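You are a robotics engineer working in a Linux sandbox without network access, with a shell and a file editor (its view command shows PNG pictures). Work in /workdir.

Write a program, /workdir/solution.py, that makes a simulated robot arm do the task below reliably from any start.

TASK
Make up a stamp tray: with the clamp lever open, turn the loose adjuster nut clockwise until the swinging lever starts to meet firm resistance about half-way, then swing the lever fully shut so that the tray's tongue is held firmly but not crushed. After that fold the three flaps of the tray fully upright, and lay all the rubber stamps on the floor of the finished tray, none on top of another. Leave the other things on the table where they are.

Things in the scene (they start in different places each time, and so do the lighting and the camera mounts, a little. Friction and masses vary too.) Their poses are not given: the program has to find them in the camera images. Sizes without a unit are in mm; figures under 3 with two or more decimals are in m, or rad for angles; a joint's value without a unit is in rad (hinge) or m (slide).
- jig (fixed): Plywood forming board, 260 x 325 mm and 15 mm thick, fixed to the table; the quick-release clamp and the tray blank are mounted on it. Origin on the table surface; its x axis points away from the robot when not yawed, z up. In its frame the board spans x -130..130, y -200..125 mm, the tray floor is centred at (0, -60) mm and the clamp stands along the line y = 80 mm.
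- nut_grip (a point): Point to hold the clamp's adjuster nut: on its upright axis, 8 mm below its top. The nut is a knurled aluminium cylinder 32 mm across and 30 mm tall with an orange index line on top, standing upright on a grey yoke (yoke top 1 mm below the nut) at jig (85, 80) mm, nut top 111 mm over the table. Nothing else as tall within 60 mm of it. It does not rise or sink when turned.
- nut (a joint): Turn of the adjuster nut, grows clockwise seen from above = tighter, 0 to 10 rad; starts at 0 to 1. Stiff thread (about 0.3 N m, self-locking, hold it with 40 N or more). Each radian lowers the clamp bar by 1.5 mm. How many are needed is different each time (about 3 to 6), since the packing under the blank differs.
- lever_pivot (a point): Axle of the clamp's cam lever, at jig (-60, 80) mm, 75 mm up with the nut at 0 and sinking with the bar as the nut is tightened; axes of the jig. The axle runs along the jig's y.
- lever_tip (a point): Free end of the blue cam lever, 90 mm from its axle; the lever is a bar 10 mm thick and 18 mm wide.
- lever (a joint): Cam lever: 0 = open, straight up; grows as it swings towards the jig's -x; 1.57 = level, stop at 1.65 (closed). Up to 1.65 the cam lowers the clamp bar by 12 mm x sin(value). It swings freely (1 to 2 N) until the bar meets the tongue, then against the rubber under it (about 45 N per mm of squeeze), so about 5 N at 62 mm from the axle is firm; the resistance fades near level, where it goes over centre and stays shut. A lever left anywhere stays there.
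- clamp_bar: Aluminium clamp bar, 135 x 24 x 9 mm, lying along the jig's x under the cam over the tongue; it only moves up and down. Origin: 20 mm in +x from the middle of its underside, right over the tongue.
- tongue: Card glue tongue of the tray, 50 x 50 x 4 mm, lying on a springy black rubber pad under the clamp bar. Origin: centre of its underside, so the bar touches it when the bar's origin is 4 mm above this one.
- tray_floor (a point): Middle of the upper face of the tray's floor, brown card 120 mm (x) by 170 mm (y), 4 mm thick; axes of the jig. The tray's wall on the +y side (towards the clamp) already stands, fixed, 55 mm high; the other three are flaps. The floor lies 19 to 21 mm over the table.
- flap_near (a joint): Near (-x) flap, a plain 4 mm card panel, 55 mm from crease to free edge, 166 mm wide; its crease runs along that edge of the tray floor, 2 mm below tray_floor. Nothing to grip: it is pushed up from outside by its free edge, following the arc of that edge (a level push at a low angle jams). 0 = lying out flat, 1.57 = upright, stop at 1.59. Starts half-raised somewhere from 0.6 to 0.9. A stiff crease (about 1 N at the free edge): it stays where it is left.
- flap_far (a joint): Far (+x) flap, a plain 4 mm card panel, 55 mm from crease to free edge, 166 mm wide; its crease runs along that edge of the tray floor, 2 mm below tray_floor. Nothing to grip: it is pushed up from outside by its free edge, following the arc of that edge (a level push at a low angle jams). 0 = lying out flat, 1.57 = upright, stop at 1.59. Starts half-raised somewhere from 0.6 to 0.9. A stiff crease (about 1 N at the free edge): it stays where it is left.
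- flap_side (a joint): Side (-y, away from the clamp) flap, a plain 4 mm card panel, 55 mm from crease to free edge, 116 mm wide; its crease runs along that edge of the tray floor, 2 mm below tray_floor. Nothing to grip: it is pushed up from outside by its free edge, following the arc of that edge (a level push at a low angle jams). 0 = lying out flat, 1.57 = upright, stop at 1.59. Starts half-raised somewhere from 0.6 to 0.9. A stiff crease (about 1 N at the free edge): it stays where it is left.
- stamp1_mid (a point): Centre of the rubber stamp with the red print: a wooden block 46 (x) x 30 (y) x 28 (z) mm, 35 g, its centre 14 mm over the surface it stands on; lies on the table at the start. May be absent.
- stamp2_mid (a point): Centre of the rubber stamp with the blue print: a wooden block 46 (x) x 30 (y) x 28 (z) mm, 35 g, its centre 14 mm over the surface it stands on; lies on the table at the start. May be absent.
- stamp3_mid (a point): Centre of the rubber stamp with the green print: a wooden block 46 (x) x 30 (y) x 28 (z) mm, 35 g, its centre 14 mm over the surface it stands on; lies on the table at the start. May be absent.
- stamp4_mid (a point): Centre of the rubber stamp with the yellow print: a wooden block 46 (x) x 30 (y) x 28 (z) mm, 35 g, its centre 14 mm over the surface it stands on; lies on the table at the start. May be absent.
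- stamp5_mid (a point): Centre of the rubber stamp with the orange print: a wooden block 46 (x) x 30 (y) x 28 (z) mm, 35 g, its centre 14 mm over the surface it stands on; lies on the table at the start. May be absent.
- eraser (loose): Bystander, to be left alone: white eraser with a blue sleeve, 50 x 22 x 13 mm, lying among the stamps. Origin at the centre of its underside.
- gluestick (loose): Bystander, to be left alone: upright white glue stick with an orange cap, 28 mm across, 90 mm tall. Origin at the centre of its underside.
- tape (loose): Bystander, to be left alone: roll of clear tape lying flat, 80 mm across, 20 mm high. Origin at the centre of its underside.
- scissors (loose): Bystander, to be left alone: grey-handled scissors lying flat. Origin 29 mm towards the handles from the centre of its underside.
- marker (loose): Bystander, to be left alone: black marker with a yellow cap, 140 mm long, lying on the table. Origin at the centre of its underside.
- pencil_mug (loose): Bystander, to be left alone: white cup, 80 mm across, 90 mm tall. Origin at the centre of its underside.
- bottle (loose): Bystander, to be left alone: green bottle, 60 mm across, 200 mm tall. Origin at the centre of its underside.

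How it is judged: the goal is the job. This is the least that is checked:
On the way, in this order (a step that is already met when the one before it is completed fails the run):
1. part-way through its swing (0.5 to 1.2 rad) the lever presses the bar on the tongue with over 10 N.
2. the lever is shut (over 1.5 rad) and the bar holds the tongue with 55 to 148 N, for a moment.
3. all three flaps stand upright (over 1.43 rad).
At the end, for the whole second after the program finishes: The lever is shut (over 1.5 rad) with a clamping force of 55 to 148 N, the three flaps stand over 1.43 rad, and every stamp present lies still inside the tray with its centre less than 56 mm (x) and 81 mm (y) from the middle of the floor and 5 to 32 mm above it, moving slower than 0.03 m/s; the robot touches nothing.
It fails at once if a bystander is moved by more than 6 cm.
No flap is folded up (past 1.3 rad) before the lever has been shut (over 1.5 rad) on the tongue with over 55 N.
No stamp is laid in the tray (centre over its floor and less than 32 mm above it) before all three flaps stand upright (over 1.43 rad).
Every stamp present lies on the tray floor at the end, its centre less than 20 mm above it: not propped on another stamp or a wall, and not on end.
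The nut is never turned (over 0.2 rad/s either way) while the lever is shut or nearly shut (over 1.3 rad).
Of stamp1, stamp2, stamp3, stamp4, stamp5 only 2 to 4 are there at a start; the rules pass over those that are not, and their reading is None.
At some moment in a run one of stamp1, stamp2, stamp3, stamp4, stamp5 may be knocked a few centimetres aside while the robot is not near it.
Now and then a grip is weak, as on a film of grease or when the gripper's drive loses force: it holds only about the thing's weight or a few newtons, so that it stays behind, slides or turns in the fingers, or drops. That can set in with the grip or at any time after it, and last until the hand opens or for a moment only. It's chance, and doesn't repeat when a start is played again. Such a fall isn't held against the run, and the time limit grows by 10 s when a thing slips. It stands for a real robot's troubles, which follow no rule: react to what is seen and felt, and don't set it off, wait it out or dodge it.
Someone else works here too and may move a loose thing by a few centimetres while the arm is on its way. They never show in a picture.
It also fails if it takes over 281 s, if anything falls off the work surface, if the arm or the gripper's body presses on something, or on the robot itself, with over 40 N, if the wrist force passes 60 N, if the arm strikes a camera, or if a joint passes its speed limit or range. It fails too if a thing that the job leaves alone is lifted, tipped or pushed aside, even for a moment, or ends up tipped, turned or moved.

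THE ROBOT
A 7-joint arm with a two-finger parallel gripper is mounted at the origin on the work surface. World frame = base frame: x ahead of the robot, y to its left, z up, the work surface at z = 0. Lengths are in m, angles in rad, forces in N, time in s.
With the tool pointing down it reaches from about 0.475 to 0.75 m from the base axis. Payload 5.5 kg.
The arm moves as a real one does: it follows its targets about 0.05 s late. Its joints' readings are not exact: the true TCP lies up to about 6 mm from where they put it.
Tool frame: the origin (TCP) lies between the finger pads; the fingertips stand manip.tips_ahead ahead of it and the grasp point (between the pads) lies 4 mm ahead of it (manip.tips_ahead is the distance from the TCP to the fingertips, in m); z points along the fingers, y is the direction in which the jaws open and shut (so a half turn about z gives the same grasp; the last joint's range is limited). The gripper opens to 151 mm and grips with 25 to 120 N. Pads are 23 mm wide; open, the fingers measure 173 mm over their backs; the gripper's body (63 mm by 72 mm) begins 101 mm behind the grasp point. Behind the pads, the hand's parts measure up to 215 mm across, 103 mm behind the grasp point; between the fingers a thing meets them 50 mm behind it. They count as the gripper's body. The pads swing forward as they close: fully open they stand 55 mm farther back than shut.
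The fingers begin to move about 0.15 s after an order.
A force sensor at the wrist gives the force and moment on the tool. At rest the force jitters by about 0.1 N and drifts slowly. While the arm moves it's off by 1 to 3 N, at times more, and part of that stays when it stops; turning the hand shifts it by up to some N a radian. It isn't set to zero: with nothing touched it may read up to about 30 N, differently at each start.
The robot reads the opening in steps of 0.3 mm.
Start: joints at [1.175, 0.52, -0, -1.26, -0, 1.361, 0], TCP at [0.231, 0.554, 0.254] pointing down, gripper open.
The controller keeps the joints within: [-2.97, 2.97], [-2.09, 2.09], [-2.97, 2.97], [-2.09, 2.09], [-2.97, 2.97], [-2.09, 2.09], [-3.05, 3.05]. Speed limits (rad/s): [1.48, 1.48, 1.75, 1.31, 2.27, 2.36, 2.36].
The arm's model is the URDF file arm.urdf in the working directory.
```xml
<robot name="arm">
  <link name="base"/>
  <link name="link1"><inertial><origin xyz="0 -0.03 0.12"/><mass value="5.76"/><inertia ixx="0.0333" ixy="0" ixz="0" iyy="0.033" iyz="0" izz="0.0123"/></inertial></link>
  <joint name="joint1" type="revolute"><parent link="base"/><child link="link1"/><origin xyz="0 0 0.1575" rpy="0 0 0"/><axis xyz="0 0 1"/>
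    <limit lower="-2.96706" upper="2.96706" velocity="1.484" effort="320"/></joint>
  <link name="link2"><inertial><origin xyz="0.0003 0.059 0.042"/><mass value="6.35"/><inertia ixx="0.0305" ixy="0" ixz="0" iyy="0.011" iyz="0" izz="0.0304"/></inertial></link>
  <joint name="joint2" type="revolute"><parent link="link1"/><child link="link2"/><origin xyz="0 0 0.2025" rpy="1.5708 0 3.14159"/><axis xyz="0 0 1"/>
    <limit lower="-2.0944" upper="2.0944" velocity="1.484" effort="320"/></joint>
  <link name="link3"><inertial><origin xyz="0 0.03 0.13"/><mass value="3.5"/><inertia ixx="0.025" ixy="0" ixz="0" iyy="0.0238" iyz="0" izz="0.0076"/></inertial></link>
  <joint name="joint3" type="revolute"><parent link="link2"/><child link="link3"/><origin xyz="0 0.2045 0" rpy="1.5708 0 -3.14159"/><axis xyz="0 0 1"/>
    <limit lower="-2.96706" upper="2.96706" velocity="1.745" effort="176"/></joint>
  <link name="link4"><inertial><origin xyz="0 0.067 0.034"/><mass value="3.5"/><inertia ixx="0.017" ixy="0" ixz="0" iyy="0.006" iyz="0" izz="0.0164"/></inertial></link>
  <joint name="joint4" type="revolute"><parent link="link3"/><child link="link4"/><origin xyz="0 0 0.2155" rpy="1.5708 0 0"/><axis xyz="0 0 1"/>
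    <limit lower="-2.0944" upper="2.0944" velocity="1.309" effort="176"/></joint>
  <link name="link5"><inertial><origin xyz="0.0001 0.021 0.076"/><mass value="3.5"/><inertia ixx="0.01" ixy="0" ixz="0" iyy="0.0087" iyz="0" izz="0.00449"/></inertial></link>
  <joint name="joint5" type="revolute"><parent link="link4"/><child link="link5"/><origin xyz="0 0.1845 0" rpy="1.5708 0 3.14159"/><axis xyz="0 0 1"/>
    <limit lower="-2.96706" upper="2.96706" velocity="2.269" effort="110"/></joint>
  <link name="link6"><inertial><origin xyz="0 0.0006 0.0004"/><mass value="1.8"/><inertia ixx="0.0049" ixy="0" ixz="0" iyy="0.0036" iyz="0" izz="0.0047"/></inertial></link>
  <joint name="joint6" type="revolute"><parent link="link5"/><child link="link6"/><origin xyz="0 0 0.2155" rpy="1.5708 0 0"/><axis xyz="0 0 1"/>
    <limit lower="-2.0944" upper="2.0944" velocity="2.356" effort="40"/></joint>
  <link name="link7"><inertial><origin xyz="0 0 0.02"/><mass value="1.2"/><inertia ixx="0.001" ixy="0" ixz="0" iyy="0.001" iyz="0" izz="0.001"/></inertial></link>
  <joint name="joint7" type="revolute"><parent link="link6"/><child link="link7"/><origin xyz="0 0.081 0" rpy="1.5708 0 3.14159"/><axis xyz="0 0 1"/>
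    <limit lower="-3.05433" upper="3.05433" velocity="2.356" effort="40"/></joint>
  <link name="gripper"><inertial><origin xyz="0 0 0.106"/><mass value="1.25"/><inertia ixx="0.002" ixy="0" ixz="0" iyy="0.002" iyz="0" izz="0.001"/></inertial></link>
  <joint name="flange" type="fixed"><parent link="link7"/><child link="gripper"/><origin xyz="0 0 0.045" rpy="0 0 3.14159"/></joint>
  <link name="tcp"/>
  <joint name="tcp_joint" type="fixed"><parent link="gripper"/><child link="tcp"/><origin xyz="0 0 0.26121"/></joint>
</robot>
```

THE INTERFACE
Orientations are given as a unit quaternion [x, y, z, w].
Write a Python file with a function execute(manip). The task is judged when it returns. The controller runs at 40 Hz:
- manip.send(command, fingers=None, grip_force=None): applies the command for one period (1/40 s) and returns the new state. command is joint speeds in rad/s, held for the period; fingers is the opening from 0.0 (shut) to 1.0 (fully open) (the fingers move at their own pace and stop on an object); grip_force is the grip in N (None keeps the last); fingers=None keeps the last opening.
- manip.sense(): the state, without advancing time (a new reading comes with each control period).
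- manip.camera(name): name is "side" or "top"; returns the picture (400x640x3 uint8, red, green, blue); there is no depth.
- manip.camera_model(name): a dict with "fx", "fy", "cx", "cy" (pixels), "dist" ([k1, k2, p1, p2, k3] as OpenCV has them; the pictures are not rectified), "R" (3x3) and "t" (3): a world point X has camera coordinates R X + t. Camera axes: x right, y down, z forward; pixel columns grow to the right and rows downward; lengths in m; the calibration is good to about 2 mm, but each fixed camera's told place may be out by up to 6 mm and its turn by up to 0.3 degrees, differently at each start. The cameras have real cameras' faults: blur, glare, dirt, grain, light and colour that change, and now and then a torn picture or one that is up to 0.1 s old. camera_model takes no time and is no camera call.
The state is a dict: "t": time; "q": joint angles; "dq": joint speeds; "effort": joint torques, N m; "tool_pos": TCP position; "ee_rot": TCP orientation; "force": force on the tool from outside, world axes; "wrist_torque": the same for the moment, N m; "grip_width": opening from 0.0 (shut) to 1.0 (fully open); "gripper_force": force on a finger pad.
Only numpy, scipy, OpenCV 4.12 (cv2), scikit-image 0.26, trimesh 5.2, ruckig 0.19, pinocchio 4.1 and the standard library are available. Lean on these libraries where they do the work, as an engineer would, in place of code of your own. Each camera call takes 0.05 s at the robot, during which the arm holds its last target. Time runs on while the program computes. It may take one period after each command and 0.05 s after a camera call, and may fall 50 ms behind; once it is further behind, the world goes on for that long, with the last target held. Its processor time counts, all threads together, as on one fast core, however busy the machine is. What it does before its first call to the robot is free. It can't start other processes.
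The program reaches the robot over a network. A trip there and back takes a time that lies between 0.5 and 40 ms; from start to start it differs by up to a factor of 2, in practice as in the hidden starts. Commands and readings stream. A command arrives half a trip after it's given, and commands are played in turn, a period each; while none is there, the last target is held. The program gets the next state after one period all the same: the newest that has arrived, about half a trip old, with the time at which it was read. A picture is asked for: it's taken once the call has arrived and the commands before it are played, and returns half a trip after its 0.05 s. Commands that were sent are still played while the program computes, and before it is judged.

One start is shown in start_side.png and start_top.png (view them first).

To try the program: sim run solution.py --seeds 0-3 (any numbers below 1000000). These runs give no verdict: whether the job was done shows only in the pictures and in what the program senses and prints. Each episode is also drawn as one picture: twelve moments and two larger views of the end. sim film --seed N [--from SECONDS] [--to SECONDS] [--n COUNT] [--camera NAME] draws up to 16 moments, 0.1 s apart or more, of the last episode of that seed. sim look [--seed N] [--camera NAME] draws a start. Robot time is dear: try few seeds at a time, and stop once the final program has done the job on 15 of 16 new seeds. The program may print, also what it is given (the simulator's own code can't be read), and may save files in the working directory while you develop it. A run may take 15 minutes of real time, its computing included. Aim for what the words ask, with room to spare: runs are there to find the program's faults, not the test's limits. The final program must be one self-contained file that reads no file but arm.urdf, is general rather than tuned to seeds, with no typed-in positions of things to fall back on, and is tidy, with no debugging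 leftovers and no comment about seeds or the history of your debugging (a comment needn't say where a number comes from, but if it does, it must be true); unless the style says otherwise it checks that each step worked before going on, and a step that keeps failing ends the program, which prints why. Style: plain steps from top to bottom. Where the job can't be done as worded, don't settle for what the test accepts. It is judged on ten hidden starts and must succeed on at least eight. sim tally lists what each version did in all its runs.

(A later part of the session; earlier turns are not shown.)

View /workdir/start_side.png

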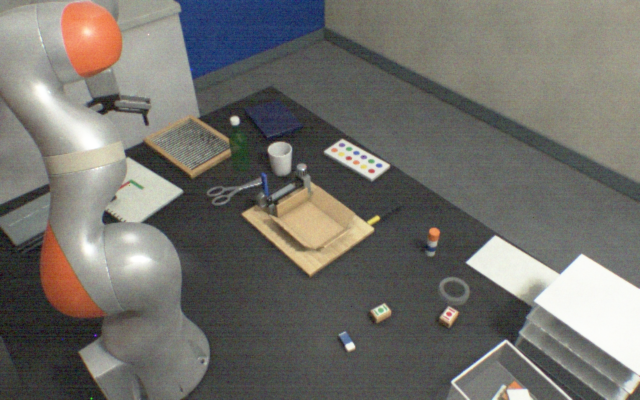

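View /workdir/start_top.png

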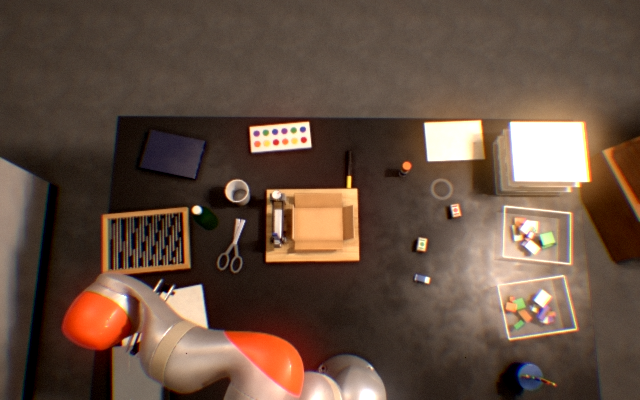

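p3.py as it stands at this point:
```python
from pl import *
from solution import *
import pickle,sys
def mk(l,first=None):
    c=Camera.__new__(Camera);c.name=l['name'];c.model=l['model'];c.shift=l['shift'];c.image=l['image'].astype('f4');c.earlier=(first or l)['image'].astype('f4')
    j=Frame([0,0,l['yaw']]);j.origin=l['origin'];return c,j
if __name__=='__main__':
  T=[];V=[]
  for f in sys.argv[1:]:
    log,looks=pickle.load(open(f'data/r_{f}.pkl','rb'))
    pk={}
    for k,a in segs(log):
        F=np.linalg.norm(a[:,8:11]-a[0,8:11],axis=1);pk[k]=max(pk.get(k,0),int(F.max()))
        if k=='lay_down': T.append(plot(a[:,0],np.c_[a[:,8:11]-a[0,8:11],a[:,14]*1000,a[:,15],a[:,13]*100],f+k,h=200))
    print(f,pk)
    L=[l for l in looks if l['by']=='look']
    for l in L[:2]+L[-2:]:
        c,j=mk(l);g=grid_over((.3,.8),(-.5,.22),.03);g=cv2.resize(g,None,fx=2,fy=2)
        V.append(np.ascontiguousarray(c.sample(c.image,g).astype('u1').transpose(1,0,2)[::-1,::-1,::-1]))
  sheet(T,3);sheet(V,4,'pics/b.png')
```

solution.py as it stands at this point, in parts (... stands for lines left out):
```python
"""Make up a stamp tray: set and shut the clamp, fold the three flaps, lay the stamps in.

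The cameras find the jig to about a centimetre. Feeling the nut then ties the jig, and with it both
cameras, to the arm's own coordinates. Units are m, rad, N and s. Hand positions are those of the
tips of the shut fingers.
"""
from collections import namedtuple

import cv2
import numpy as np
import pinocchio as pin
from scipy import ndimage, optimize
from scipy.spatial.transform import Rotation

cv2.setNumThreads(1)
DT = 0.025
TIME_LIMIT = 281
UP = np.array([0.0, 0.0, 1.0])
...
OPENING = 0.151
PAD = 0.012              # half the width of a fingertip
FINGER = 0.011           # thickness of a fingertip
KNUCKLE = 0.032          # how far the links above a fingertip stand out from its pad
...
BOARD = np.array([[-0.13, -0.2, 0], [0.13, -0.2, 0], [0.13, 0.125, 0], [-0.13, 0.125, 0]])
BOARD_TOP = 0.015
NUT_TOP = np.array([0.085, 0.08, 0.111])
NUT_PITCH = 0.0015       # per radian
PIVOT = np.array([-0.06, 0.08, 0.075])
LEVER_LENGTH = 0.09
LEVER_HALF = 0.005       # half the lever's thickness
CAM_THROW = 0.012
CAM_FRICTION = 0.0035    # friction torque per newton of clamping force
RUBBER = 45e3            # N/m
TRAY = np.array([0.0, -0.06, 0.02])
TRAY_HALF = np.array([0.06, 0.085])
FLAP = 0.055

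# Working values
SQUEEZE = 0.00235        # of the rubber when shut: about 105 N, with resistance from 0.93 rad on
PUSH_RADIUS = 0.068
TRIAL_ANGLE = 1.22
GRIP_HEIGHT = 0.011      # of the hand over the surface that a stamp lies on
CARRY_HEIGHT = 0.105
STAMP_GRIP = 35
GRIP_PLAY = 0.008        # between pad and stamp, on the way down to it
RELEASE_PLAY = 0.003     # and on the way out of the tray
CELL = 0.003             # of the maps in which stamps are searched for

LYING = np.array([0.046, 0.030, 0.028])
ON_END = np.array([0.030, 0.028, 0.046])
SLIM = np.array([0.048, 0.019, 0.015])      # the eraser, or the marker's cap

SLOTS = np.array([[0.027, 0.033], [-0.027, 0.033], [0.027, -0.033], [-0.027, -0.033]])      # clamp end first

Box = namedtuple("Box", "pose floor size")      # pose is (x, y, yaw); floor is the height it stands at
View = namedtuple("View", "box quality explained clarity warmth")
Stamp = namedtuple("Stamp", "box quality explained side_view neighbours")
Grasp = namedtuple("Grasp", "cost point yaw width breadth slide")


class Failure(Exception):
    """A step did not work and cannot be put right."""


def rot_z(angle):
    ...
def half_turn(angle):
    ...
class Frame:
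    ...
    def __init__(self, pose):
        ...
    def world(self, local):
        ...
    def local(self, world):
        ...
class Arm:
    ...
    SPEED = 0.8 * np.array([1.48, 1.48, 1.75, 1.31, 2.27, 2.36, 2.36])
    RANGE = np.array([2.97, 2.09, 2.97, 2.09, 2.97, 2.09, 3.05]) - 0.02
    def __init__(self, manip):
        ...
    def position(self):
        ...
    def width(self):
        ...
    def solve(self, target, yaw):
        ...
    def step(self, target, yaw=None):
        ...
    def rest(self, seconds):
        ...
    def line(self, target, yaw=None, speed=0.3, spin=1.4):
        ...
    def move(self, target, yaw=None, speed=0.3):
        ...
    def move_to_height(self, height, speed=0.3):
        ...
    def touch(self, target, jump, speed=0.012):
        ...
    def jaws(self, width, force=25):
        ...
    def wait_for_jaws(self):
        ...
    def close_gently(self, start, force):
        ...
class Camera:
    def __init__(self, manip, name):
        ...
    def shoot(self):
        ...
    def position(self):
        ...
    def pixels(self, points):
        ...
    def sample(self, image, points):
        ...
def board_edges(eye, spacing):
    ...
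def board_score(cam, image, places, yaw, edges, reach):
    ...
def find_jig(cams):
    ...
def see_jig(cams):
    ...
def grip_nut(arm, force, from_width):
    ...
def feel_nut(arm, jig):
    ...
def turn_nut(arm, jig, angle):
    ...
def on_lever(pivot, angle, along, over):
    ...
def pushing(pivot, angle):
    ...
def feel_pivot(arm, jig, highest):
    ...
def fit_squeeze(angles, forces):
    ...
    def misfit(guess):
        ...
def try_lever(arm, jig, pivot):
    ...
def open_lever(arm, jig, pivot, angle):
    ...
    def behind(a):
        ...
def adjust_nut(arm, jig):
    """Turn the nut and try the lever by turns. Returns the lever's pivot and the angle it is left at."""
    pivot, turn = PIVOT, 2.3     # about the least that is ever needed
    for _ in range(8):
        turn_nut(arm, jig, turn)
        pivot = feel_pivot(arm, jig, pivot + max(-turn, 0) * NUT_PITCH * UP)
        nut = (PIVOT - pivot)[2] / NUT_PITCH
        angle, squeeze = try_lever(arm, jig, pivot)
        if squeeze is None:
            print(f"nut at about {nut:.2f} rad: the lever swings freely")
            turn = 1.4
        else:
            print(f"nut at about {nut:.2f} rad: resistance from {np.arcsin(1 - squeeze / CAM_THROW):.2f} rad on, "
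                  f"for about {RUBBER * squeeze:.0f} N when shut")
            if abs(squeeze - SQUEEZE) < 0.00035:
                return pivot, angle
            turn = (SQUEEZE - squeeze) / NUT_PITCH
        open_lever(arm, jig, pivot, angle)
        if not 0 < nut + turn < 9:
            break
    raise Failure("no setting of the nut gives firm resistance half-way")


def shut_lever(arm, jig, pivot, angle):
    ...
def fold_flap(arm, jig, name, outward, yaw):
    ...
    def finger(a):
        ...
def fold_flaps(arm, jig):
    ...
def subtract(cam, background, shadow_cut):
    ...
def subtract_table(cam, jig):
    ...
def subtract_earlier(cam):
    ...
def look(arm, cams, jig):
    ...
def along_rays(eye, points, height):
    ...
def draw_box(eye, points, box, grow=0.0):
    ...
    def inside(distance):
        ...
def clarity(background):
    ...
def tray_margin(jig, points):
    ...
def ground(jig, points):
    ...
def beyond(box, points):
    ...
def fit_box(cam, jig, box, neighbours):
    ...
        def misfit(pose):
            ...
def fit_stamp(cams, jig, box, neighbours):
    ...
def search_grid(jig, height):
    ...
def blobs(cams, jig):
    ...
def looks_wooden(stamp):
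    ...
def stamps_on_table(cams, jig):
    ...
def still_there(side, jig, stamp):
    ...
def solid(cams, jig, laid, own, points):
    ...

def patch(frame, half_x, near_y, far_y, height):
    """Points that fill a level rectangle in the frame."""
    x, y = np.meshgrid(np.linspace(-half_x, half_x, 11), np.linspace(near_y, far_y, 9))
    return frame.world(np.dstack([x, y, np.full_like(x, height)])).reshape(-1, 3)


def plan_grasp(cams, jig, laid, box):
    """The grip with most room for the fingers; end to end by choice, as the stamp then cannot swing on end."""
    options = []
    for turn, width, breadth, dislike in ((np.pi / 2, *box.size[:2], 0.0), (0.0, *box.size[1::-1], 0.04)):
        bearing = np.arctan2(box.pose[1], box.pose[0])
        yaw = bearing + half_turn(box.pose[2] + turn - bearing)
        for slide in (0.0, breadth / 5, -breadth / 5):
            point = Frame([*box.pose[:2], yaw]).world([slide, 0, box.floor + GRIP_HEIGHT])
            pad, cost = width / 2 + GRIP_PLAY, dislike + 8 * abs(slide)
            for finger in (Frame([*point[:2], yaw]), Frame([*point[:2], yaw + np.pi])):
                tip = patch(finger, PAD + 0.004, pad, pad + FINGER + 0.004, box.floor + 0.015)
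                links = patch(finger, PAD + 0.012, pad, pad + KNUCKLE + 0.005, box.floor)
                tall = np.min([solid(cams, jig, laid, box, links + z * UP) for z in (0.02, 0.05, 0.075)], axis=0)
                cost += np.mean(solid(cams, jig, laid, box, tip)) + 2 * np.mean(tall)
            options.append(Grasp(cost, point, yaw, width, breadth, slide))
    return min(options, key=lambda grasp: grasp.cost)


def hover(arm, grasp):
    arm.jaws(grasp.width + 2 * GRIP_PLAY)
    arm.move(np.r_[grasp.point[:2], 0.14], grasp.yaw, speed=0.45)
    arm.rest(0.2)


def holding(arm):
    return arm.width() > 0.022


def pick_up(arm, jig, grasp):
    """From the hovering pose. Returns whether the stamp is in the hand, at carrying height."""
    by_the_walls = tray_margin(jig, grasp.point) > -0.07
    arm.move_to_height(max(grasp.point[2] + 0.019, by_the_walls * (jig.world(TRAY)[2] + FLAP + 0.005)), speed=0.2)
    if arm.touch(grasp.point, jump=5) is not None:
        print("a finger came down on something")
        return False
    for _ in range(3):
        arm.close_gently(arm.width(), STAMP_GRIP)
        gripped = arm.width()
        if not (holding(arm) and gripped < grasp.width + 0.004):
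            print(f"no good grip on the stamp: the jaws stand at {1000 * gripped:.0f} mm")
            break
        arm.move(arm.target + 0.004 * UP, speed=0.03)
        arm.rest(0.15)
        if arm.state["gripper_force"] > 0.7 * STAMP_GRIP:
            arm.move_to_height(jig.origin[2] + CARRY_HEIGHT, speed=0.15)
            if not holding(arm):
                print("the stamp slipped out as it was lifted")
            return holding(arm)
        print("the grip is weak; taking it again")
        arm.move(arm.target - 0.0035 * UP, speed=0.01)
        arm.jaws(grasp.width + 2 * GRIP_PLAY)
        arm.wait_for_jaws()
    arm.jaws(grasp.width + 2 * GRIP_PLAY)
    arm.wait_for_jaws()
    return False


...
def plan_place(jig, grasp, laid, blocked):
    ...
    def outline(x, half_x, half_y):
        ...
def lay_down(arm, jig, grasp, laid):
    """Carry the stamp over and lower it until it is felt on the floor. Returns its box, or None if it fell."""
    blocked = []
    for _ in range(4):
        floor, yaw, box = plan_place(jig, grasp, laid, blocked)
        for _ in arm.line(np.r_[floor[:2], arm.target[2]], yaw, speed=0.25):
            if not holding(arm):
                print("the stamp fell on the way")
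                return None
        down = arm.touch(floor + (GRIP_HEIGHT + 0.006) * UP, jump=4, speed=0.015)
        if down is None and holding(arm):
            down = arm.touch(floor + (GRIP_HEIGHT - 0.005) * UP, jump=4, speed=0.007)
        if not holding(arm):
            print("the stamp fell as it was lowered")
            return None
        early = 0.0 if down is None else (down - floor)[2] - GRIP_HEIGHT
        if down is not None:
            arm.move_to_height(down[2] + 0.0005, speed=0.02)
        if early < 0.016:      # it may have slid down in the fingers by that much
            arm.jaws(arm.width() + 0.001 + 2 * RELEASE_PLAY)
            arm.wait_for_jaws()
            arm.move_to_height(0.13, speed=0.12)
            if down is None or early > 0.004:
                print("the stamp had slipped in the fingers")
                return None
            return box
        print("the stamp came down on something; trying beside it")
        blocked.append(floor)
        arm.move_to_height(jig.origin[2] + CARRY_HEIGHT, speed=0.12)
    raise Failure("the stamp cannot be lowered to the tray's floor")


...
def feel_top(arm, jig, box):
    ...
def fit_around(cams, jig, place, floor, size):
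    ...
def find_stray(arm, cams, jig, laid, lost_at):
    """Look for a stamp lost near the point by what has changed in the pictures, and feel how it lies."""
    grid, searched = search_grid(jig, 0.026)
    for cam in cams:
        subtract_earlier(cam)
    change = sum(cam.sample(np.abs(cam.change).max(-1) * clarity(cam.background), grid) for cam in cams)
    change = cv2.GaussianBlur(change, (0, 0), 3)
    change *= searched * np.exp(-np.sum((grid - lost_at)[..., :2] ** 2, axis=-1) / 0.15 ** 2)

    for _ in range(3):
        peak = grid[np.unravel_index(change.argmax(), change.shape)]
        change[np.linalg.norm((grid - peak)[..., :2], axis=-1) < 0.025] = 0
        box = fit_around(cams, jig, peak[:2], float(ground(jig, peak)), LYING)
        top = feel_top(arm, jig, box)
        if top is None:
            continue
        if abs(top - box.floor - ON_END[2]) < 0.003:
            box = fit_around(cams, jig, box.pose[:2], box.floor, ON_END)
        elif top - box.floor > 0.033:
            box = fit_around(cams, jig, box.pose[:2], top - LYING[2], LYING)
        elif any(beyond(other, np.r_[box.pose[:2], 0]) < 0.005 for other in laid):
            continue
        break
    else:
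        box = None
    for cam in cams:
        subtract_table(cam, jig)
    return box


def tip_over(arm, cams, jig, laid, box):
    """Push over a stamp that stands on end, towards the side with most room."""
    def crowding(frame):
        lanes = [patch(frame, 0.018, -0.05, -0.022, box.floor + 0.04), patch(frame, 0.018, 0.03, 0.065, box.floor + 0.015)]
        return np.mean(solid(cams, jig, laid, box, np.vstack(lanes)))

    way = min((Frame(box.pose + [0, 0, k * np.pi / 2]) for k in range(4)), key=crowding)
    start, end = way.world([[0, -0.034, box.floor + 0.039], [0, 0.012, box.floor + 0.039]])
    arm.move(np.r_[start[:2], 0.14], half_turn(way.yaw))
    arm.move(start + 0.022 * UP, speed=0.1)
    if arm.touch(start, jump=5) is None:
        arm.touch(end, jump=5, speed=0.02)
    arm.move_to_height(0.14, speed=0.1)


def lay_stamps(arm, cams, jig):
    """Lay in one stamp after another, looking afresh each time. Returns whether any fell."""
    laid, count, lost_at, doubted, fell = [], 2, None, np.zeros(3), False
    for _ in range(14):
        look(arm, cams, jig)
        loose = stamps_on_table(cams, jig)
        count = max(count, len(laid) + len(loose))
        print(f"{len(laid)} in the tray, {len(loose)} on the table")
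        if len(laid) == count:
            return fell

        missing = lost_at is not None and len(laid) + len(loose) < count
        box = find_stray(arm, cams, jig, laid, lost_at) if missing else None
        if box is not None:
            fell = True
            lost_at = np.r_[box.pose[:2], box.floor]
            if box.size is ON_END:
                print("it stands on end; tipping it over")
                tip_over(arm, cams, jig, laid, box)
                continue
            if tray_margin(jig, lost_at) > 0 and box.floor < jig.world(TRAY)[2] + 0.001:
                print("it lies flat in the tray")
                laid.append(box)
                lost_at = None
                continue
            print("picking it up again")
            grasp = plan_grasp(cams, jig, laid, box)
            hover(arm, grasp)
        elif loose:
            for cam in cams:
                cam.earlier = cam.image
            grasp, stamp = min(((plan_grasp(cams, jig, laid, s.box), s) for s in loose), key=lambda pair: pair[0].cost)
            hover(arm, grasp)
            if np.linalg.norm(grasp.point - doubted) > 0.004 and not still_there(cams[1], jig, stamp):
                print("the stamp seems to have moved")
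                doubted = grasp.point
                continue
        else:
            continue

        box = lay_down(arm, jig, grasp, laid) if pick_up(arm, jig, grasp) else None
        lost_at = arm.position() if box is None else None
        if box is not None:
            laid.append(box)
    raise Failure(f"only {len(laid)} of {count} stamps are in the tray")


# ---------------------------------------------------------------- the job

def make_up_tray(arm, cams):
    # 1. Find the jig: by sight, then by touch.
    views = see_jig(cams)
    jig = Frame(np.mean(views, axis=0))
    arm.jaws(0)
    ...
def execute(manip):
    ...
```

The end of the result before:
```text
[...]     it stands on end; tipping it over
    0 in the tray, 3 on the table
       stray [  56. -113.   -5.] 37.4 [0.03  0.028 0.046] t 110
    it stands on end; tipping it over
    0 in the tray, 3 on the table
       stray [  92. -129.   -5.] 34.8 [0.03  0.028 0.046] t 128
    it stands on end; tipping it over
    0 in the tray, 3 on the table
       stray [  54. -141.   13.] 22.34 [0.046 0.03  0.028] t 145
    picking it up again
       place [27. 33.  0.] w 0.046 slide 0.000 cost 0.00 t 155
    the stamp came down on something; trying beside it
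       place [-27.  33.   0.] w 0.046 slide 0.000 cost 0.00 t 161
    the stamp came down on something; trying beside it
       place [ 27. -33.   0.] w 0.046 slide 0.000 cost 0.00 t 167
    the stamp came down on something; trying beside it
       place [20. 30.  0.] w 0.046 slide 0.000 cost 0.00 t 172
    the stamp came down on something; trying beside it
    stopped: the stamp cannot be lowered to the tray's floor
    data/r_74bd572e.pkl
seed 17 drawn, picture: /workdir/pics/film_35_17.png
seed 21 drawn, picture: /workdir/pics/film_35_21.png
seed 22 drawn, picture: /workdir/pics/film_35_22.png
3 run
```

```bash
cd /workdir; python - <<'E'
import pickle,numpy as np,os
from p3 import *
np.set_printoptions(precision=3,suppress=True,linewidth=200)
log,looks=pickle.load(open('data/r_7bab617c.pkl','rb'))
c,j=mk(looks[-1])
for k,a in segs(log):
    if k=='pick_up': r=a[-1];print(k,r[0],j.local(r[1:4]),round(r[4]-j.yaw,2),r[8:11]-a[-20,8:11],r[14:16])
V=[]
for f,ii in(('7bab617c',(2,3)),('74bd572e',(2,3,8,9)),('79610558',(-2,-1))):
  L=[l for l in pickle.load(open(f'data/r_{f}.pkl','rb'))[1] if l['by']=='look']
  for i in ii:
    c,j=mk(L[i]);g=j.world(np.mgrid[.15:-.15:-.0008,.06:-.32:-.0008,.04:1].transpose(1,2,3,0)[:,:,0]);V.append(c.sample(c.image,g).astype('u1')[...,::-1])
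sheet(V,4)
E
```

View /workdir/pics/a.png

```text
pick_up 79.3 [-0.104 -0.403  0.011] -0.54 [-0.28  -0.264  0.206] [0.062 0.   ]
pick_up 82.625 [-0.104 -0.404  0.012] -0.54 [-0.06   0.171  0.627] [0.062 0.   ]
pick_up 85.9 [-0.104 -0.404  0.105] -0.54 [-0.924 -0.575  2.305] [ 0.044 35.996]
pick_up 103.8083 [ 0.034 -0.182  0.037] 1.51 [0.263 0.527 9.794] [0.062 5.069]
pick_up 120.7083 [ 0.033 -0.181  0.038] 1.5 [0.055 0.613 6.107] [0.062 3.438]
pick_up 137.6333 [ 0.033 -0.181  0.038] 1.6 [ 0.811 -0.533  5.808] [0.062 3.241]
pick_up 154.7917 [ 0.033 -0.182  0.038] 1.52 [ 0.255 -0.7    6.214] [0.062 3.363]
pick_up 171.675 [ 0.034 -0.181  0.038] 1.58 [0.452 0.496 5.942] [0.062 2.941]
pick_up 188.525 [ 0.032 -0.18   0.038] -1.47 [0.717 0.64  6.401] [0.062 3.38 ]
pick_up 205.8667 [ 0.032 -0.18   0.038] -1.47 [0.393 0.585 6.838] [0.062 3.386]
pick_up 223.1333 [ 0.032 -0.179  0.038] -1.42 [-0.131  0.397  5.768] [0.062 2.942]
pick_up 240.3083 [ 0.032 -0.18   0.038] -1.44 [-0.704  0.55   5.808] [0.062 3.237]
pick_up 257.4167 [ 0.032 -0.18   0.038] -1.46 [ 0.504 -0.195  6.344] [0.062 3.41 ]
pick_up 274.6167 [ 0.032 -0.18   0.038] 1.57 [1.001 0.822 7.282] [0.062 4.154]
```

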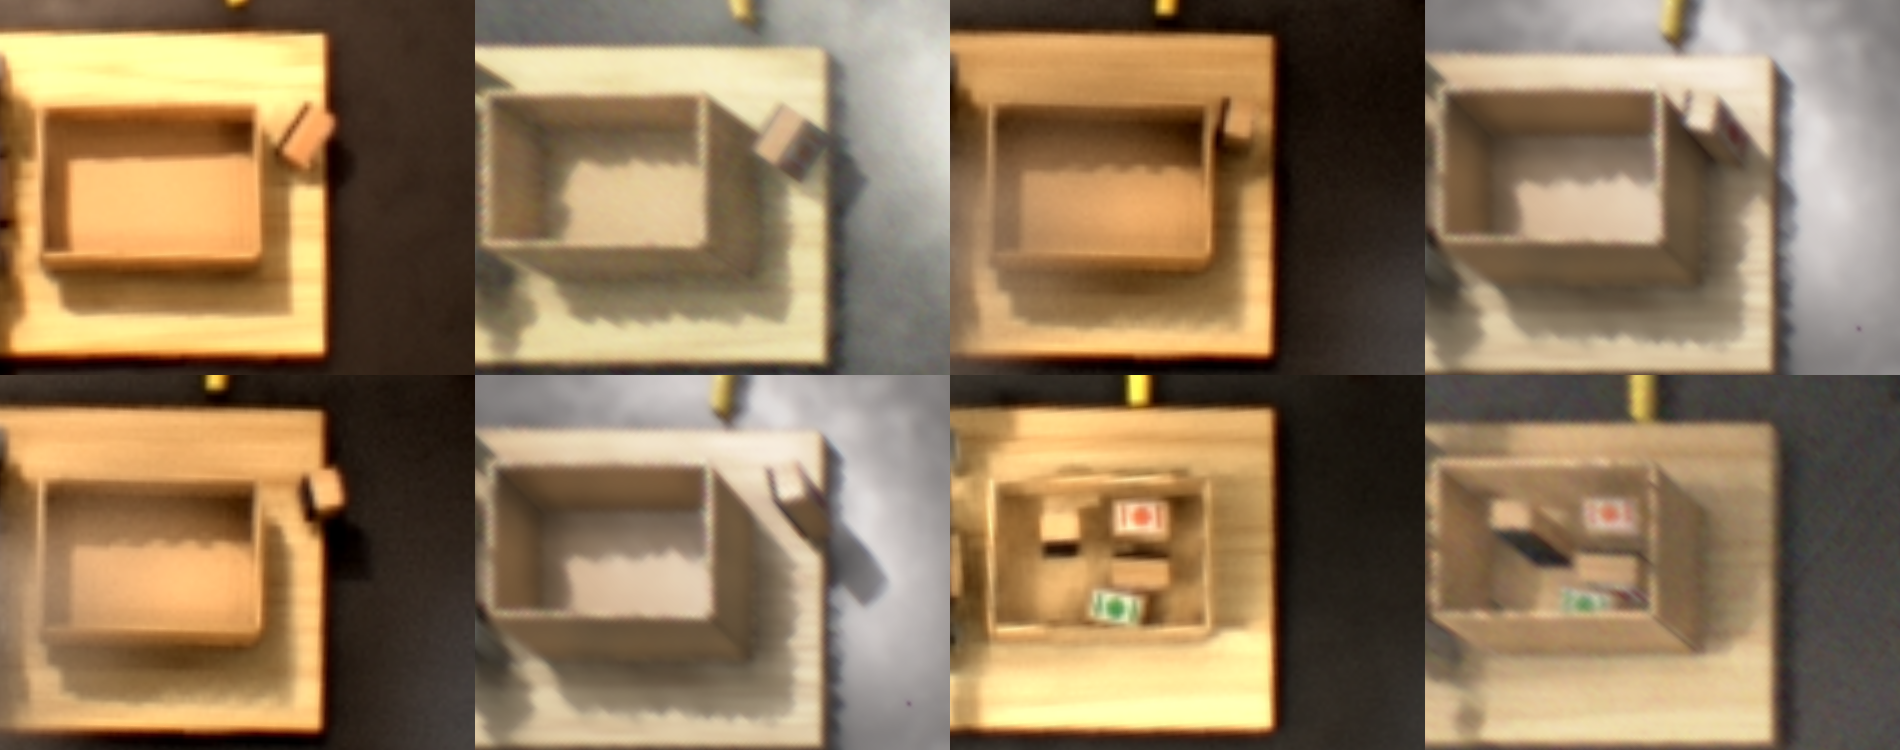

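```bash
cd /workdir; python - <<'E'
s=open('solution.py').read()
def rep(a,b):
    global s
    assert a in s,a
    s=s.replace(a,b)
def between(a,b,new):
    global s
    i=s.index(a);j=s.index(b,i);s=s[:i]+new+s[j:]
rep("PIVOT, 2.3 ","PIVOT, 2.0 ")
rep('"cost point yaw width breadth slide"','"cost point yaw opening width breadth slide"')
between("def plan_grasp","def holding",'''def plan_grasp(cams, jig, laid, box, tried, plays=(GRIP_PLAY,)):
    """The untried grip with most room for the fingers; end to end by choice, as the stamp cannot then swing on end."""
    options = []
    bearing = np.arctan2(box.pose[1], box.pose[0])
    for turn, width, breadth, dislike in ((np.pi / 2, *box.size[:2], 0.0), (0.0, *box.size[1::-1], 0.04)):
        yaw = bearing + half_turn(box.pose[2] + turn - bearing)
        for slide, play in product((0.0, breadth / 5, -breadth / 5), plays):
            point = Frame([*box.pose[:2], yaw]).world([slide, 0, box.floor + GRIP_HEIGHT])
            pad, cost = width / 2 + play, dislike + 8 * abs(slide) + 8 * (max(plays) - play)
            for finger in (Frame([*point[:2], yaw]), Frame([*point[:2], yaw + np.pi])):
                tip = patch(finger, PAD + 0.004, pad, pad + FINGER + 0.004, box.floor + 0.015)
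                links = patch(finger, PAD + 0.012, pad, pad + KNUCKLE + 0.005, box.floor)
                tall = np.min([solid(cams, jig, laid, box, links + z * UP) for z in (0.02, 0.05, 0.075)], axis=0)
                cost += np.mean(solid(cams, jig, laid, box, tip)) + 2 * np.mean(tall)
            cost += 0.15 * sum(np.linalg.norm(old.point - point) < 0.015 and abs(half_turn(old.yaw - yaw)) < 0.4
                               for old in tried)
            options.append(Grasp(cost, point, yaw, 2 * pad, width, breadth, slide))
    return min(options, key=lambda grasp: grasp.cost)


def hover(arm, grasp):
    arm.jaws(grasp.opening)
    arm.move(np.r_[grasp.point[:2], 0.14], grasp.yaw, speed=0.45)
    arm.rest(0.2)


''')
s=s.replace("arm.jaws(grasp.width + 2 * GRIP_PLAY)","arm.jaws(grasp.opening)")
rep("from collections import namedtuple\n","from collections import namedtuple\nfrom itertools import product\n")
rep("gripped < grasp.width + 0.004","gripped < LYING[0] + 0.003")
rep('''    """Carry the stamp over and lower it until it is felt on the floor. Returns its box, or None if it fell."""
    blocked = []
''','''    """Carry the stamp over and lower it until it is felt on the floor.

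    Returns its box, or None if it fell or did not sit in the fingers as planned.
    """
    blocked = []
    as_planned = abs(arm.width() - grasp.width) < 0.005
    if not as_planned:
        grasp = grasp._replace(width=arm.width(), breadth=LYING[0])
''')
rep("speed=0.25):","speed=0.2):")
rep("if early < 0.016:      # it may have slid down in the fingers by that much","if early < 0.022:      # not yet another stamp's height; this one may hang low in the fingers")
rep('''            if down is None or early > 0.004:
                print("the stamp had slipped in the fingers")
''','''            if down is None or early > 0.004 or not as_planned:
                print("the stamp did not sit in the fingers as planned")
''')
between("        if abs(top - box.floor - ON_END","        elif top - box.floor > 0.033",'''        under = ground(jig, patch(Frame(box.pose), 0.008, -0.008, 0.008, 0))
        if np.min(np.abs(top - ON_END[2] - under)) < 0.003:
            box = fit_around(cams, jig, box.pose[:2], top - ON_END[2], ON_END)
''')
between("    start, end = way.world","def lay_stamps",'''    # As with a flap, the finger rises while it pushes, so that friction helps the stamp over.
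    start, *path = way.world(np.array([[0, -0.033, 0.031], [0, -0.018, 0.043], [0, 0.012, 0.047]]) + box.floor * UP)
    arm.move(np.r_[start[:2], 0.14], half_turn(way.yaw))
    arm.move(start + 0.03 * UP, speed=0.1)
    for point in (start, *path):
        if arm.touch(point, jump=5, speed=0.015) is not None:
            break
    arm.move_to_height(0.14, speed=0.1)


''')
between("def lay_stamps","# ---------------------------------------------------------------- the job",'''# ---------------------------------------------------------------- all the stamps

def lay_stamps(arm, cams, jig):
    """Lay in one stamp after another, looking afresh each time. Returns whether any got out of hand."""
    laid, tried = [], []     # the stamps in the tray; the grips that failed
    count = 2                # there are at least this many stamps
    lost_at = None           # where a stamp that is not accounted for was let go
    doubted = np.zeros(3)    # where a stamp last seemed to have moved away from
    upset = False
    while arm.state["t"] < TIME_LIMIT - 22 and len(tried) < 6:
        look(arm, cams, jig)
        loose = stamps_on_table(cams, jig)
        count = max(count, len(laid) + len(loose))
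        print(f"{len(laid)} in the tray, {len(loose)} on the table")

        stray = None
        if lost_at is not None and len(laid) + len(loose) < count:
            stray = find_stray(arm, cams, jig, laid, lost_at)
        lost_at = None if stray is None else np.r_[stray.pose[:2], stray.floor]

        if stray is not None and stray.size is ON_END:
            print("a stamp stands on end; tipping it over")
            tip_over(arm, cams, jig, laid, stray)
            continue
        if stray is not None and tray_margin(jig, lost_at) > 0 and stray.floor < jig.world(TRAY)[2] + 0.001:
            print("it lies flat in the tray")
            laid.append(stray)
            stray = lost_at = None
        if len(laid) == count:
            return upset

        if stray is not None:
            print("picking the stray stamp up again")
            grasp = plan_grasp(cams, jig, laid, stray, tried, plays=(GRIP_PLAY, 2 * GRIP_PLAY))
            hover(arm, grasp)
        elif loose:
            for cam in cams:
                cam.earlier = cam.image
            grasp, stamp = min(((plan_grasp(cams, jig, laid, s.box, tried), s) for s in loose), key=lambda p: p[0].cost)
            hover(arm, grasp)
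            if np.linalg.norm(grasp.point - doubted) > 0.004 and not still_there(cams[1], jig, stamp):
                print("the stamp seems to have moved")
                doubted = grasp.point
                continue
        else:
            if not any(stamps_on_table(cams, jig) for _ in range(4) if look(arm, cams, jig) is None):
                break
            continue

        box = lay_down(arm, jig, grasp, laid) if pick_up(arm, jig, grasp) else tried.append(grasp)
        upset |= box is None
        if upset:            # a stamp that has fallen once may be on end, so from then on each is checked by touch
            lost_at = arm.position()
        else:
            laid.append(box)
    raise Failure(f"only {len(laid)} of {count} stamps are known to lie in the tray")


''')
# plain version of the two terse spots
rep('''            if not any(stamps_on_table(cams, jig) for _ in range(4) if look(arm, cams, jig) is None):
                break
            continue

        box = lay_down(arm, jig, grasp, laid) if pick_up(arm, jig, grasp) else tried.append(grasp)
        upset |= box is None
        if upset:            # a stamp that has fallen once may be on end, so from then on each is checked by touch
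            lost_at = arm.position()
        else:
            laid.append(box)
''','''            vain_looks += 1
            continue

        box = None
        if pick_up(arm, jig, grasp):
            box = lay_down(arm, jig, grasp, laid)
        else:
            tried.append(grasp)
        # A stamp that has tumbled may be on end, so after an upset each one laid is felt for its height.
        if box is not None and upset:
            top = feel_top(arm, jig, box)
            if top is None or top - box.floor > FLAT_TOP:
                box = None
        if box is None:
            lost_at, upset = arm.position(), True
        else:
            laid.append(box)
            lost_at = None
''')
rep("    upset = False\n    while arm.state[\"t\"] < TIME_LIMIT - 22 and len(tried) < 6:","    upset, vain_looks = False, 0\n    while arm.state[\"t\"] < TIME_LIMIT - 10 and len(tried) < 6 and vain_looks < 6:")
rep("top - box.floor > 0.033","top - box.floor > FLAT_TOP")
rep("STAMP_GRIP = 35\n","FLAT_TOP = 0.033         # the top of a stamp that lies flat, on any long face, is felt below this\nSTAMP_GRIP = 35\n")
open('solution.py','w').write(s)
E
(cat solution.py; echo 'DROPS=[(-.215,1),None,None,(-.12,.08)]'; cat drops.py harness.py) > y.py
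sim run y.py --seeds 17,21,22 | grep -v -e flap -e 'nut at' -e place
```

```text
seed 17: ran (241.12 s, 8.5 s of it while the program computed)
  peaks (forces smoothed over 0.04 s; joint_speed as a share of its limit): {'wrist_N': 26.69, 'joint_speed': 0.79}; upsets: ['stamp4 knocked at 41.4 s']
  printed:
    lever shut, its stop felt 1.1 mm above the axle
    0 in the tray, 4 on the table
       FORCED DROP at [-0.073 -0.213  0.105]
    the stamp fell on the way
    0 in the tray, 3 on the table
       stray [ -57. -107.   -6.] 15.45 [0.03  0.028 0.046] t 93
    a stamp stands on end; tipping it over
    0 in the tray, 3 on the table
       stray [ -17. -110.   -5.] 12.48 [0.046 0.03  0.028] t 113
    picking the stray stamp up again
    1 in the tray, 3 on the table
    the grip is weak; taking it again
    2 in the tray, 2 on the table
       FORCED DROP at [ 0.027 -0.093  0.08 ]
    the stamp fell as it was lowered
    2 in the tray, 1 on the table
       stray [ 16. -21.   0.] 11.02 [0.046 0.03  0.028] t 195
    it lies flat in the tray
    4 in the tray, 0 on the table
    the tray is made up
    data/r_8e1e653a.pkl
seed 21: ran (207.75 s, 5.17 s of it while the program computed)
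  peaks (forces smoothed over 0.04 s; joint_speed as a share of its limit): {'wrist_N': 25.37, 'joint_speed': 0.79}; upsets: ['stamp1 knocked at 41.8 s']
  printed:
    lever shut, its stop felt 1.3 mm above the axle
    0 in the tray, 3 on the table
       FORCED DROP at [-0.038 -0.213  0.105]
    the stamp fell on the way
    0 in the tray, 3 on the table
    the grip is weak; taking it again
    1 in the tray, 2 on the table
    the grip is weak; taking it again
    2 in the tray, 1 on the table
       FORCED DROP at [ 0.024 -0.093  0.08 ]
    the stamp fell as it was lowered
    2 in the tray, 0 on the table
       stray [ 22. -20.   0.] 12.05 [0.046 0.03  0.028] t 189
    it lies flat in the tray
    the tray is made up
    data/r_8c798ea8.pkl
seed 22: ran (202.32 s, 10.78 s of it while the program computed)
  peaks (forces smoothed over 0.04 s; joint_speed as a share of its limit): {'wrist_N': 26.64, 'joint_speed': 0.78}
  printed:
    lever shut, its stop felt 1.0 mm above the axle
    0 in the tray, 4 on the table
       FORCED DROP at [ 0.035 -0.213  0.105]
    the stamp fell on the way
    0 in the tray, 3 on the table
       stray [  60. -175.  -12.] 27.79 [0.046 0.03  0.028] t 94
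    picking the stray stamp up again
    no good grip on the stamp: the jaws stand at 51 mm
    0 in the tray, 3 on the table
       stray [  69. -173.  -12.] 27.59 [0.046 0.03  0.028] t 113
    picking the stray stamp up again
    the stamp did not sit in the fingers as planned
    0 in the tray, 3 on the table
       stray [ 3. 29.  0.] 36.11 [0.046 0.03  0.028] t 138
    it lies flat in the tray
    2 in the tray, 2 on the table
    the grip is weak; taking it again
       FORCED DROP at [ 0.024 -0.093  0.08 ]
    the stamp fell as it was lowered
    2 in the tray, 1 on the table
       stray [ 27. -50.   0.] 12.23 [0.046 0.03  0.028] t 192
    it lies flat in the tray
    stopped: there is no room left in the tray
    data/r_8ca7e4f4.pkl
seed 17 drawn, picture: /workdir/pics/film_38_17.png
seed 21 drawn, picture: /workdir/pics/film_38_21.png
seed 22 drawn, picture: /workdir/pics/film_38_22.png
3 run
```

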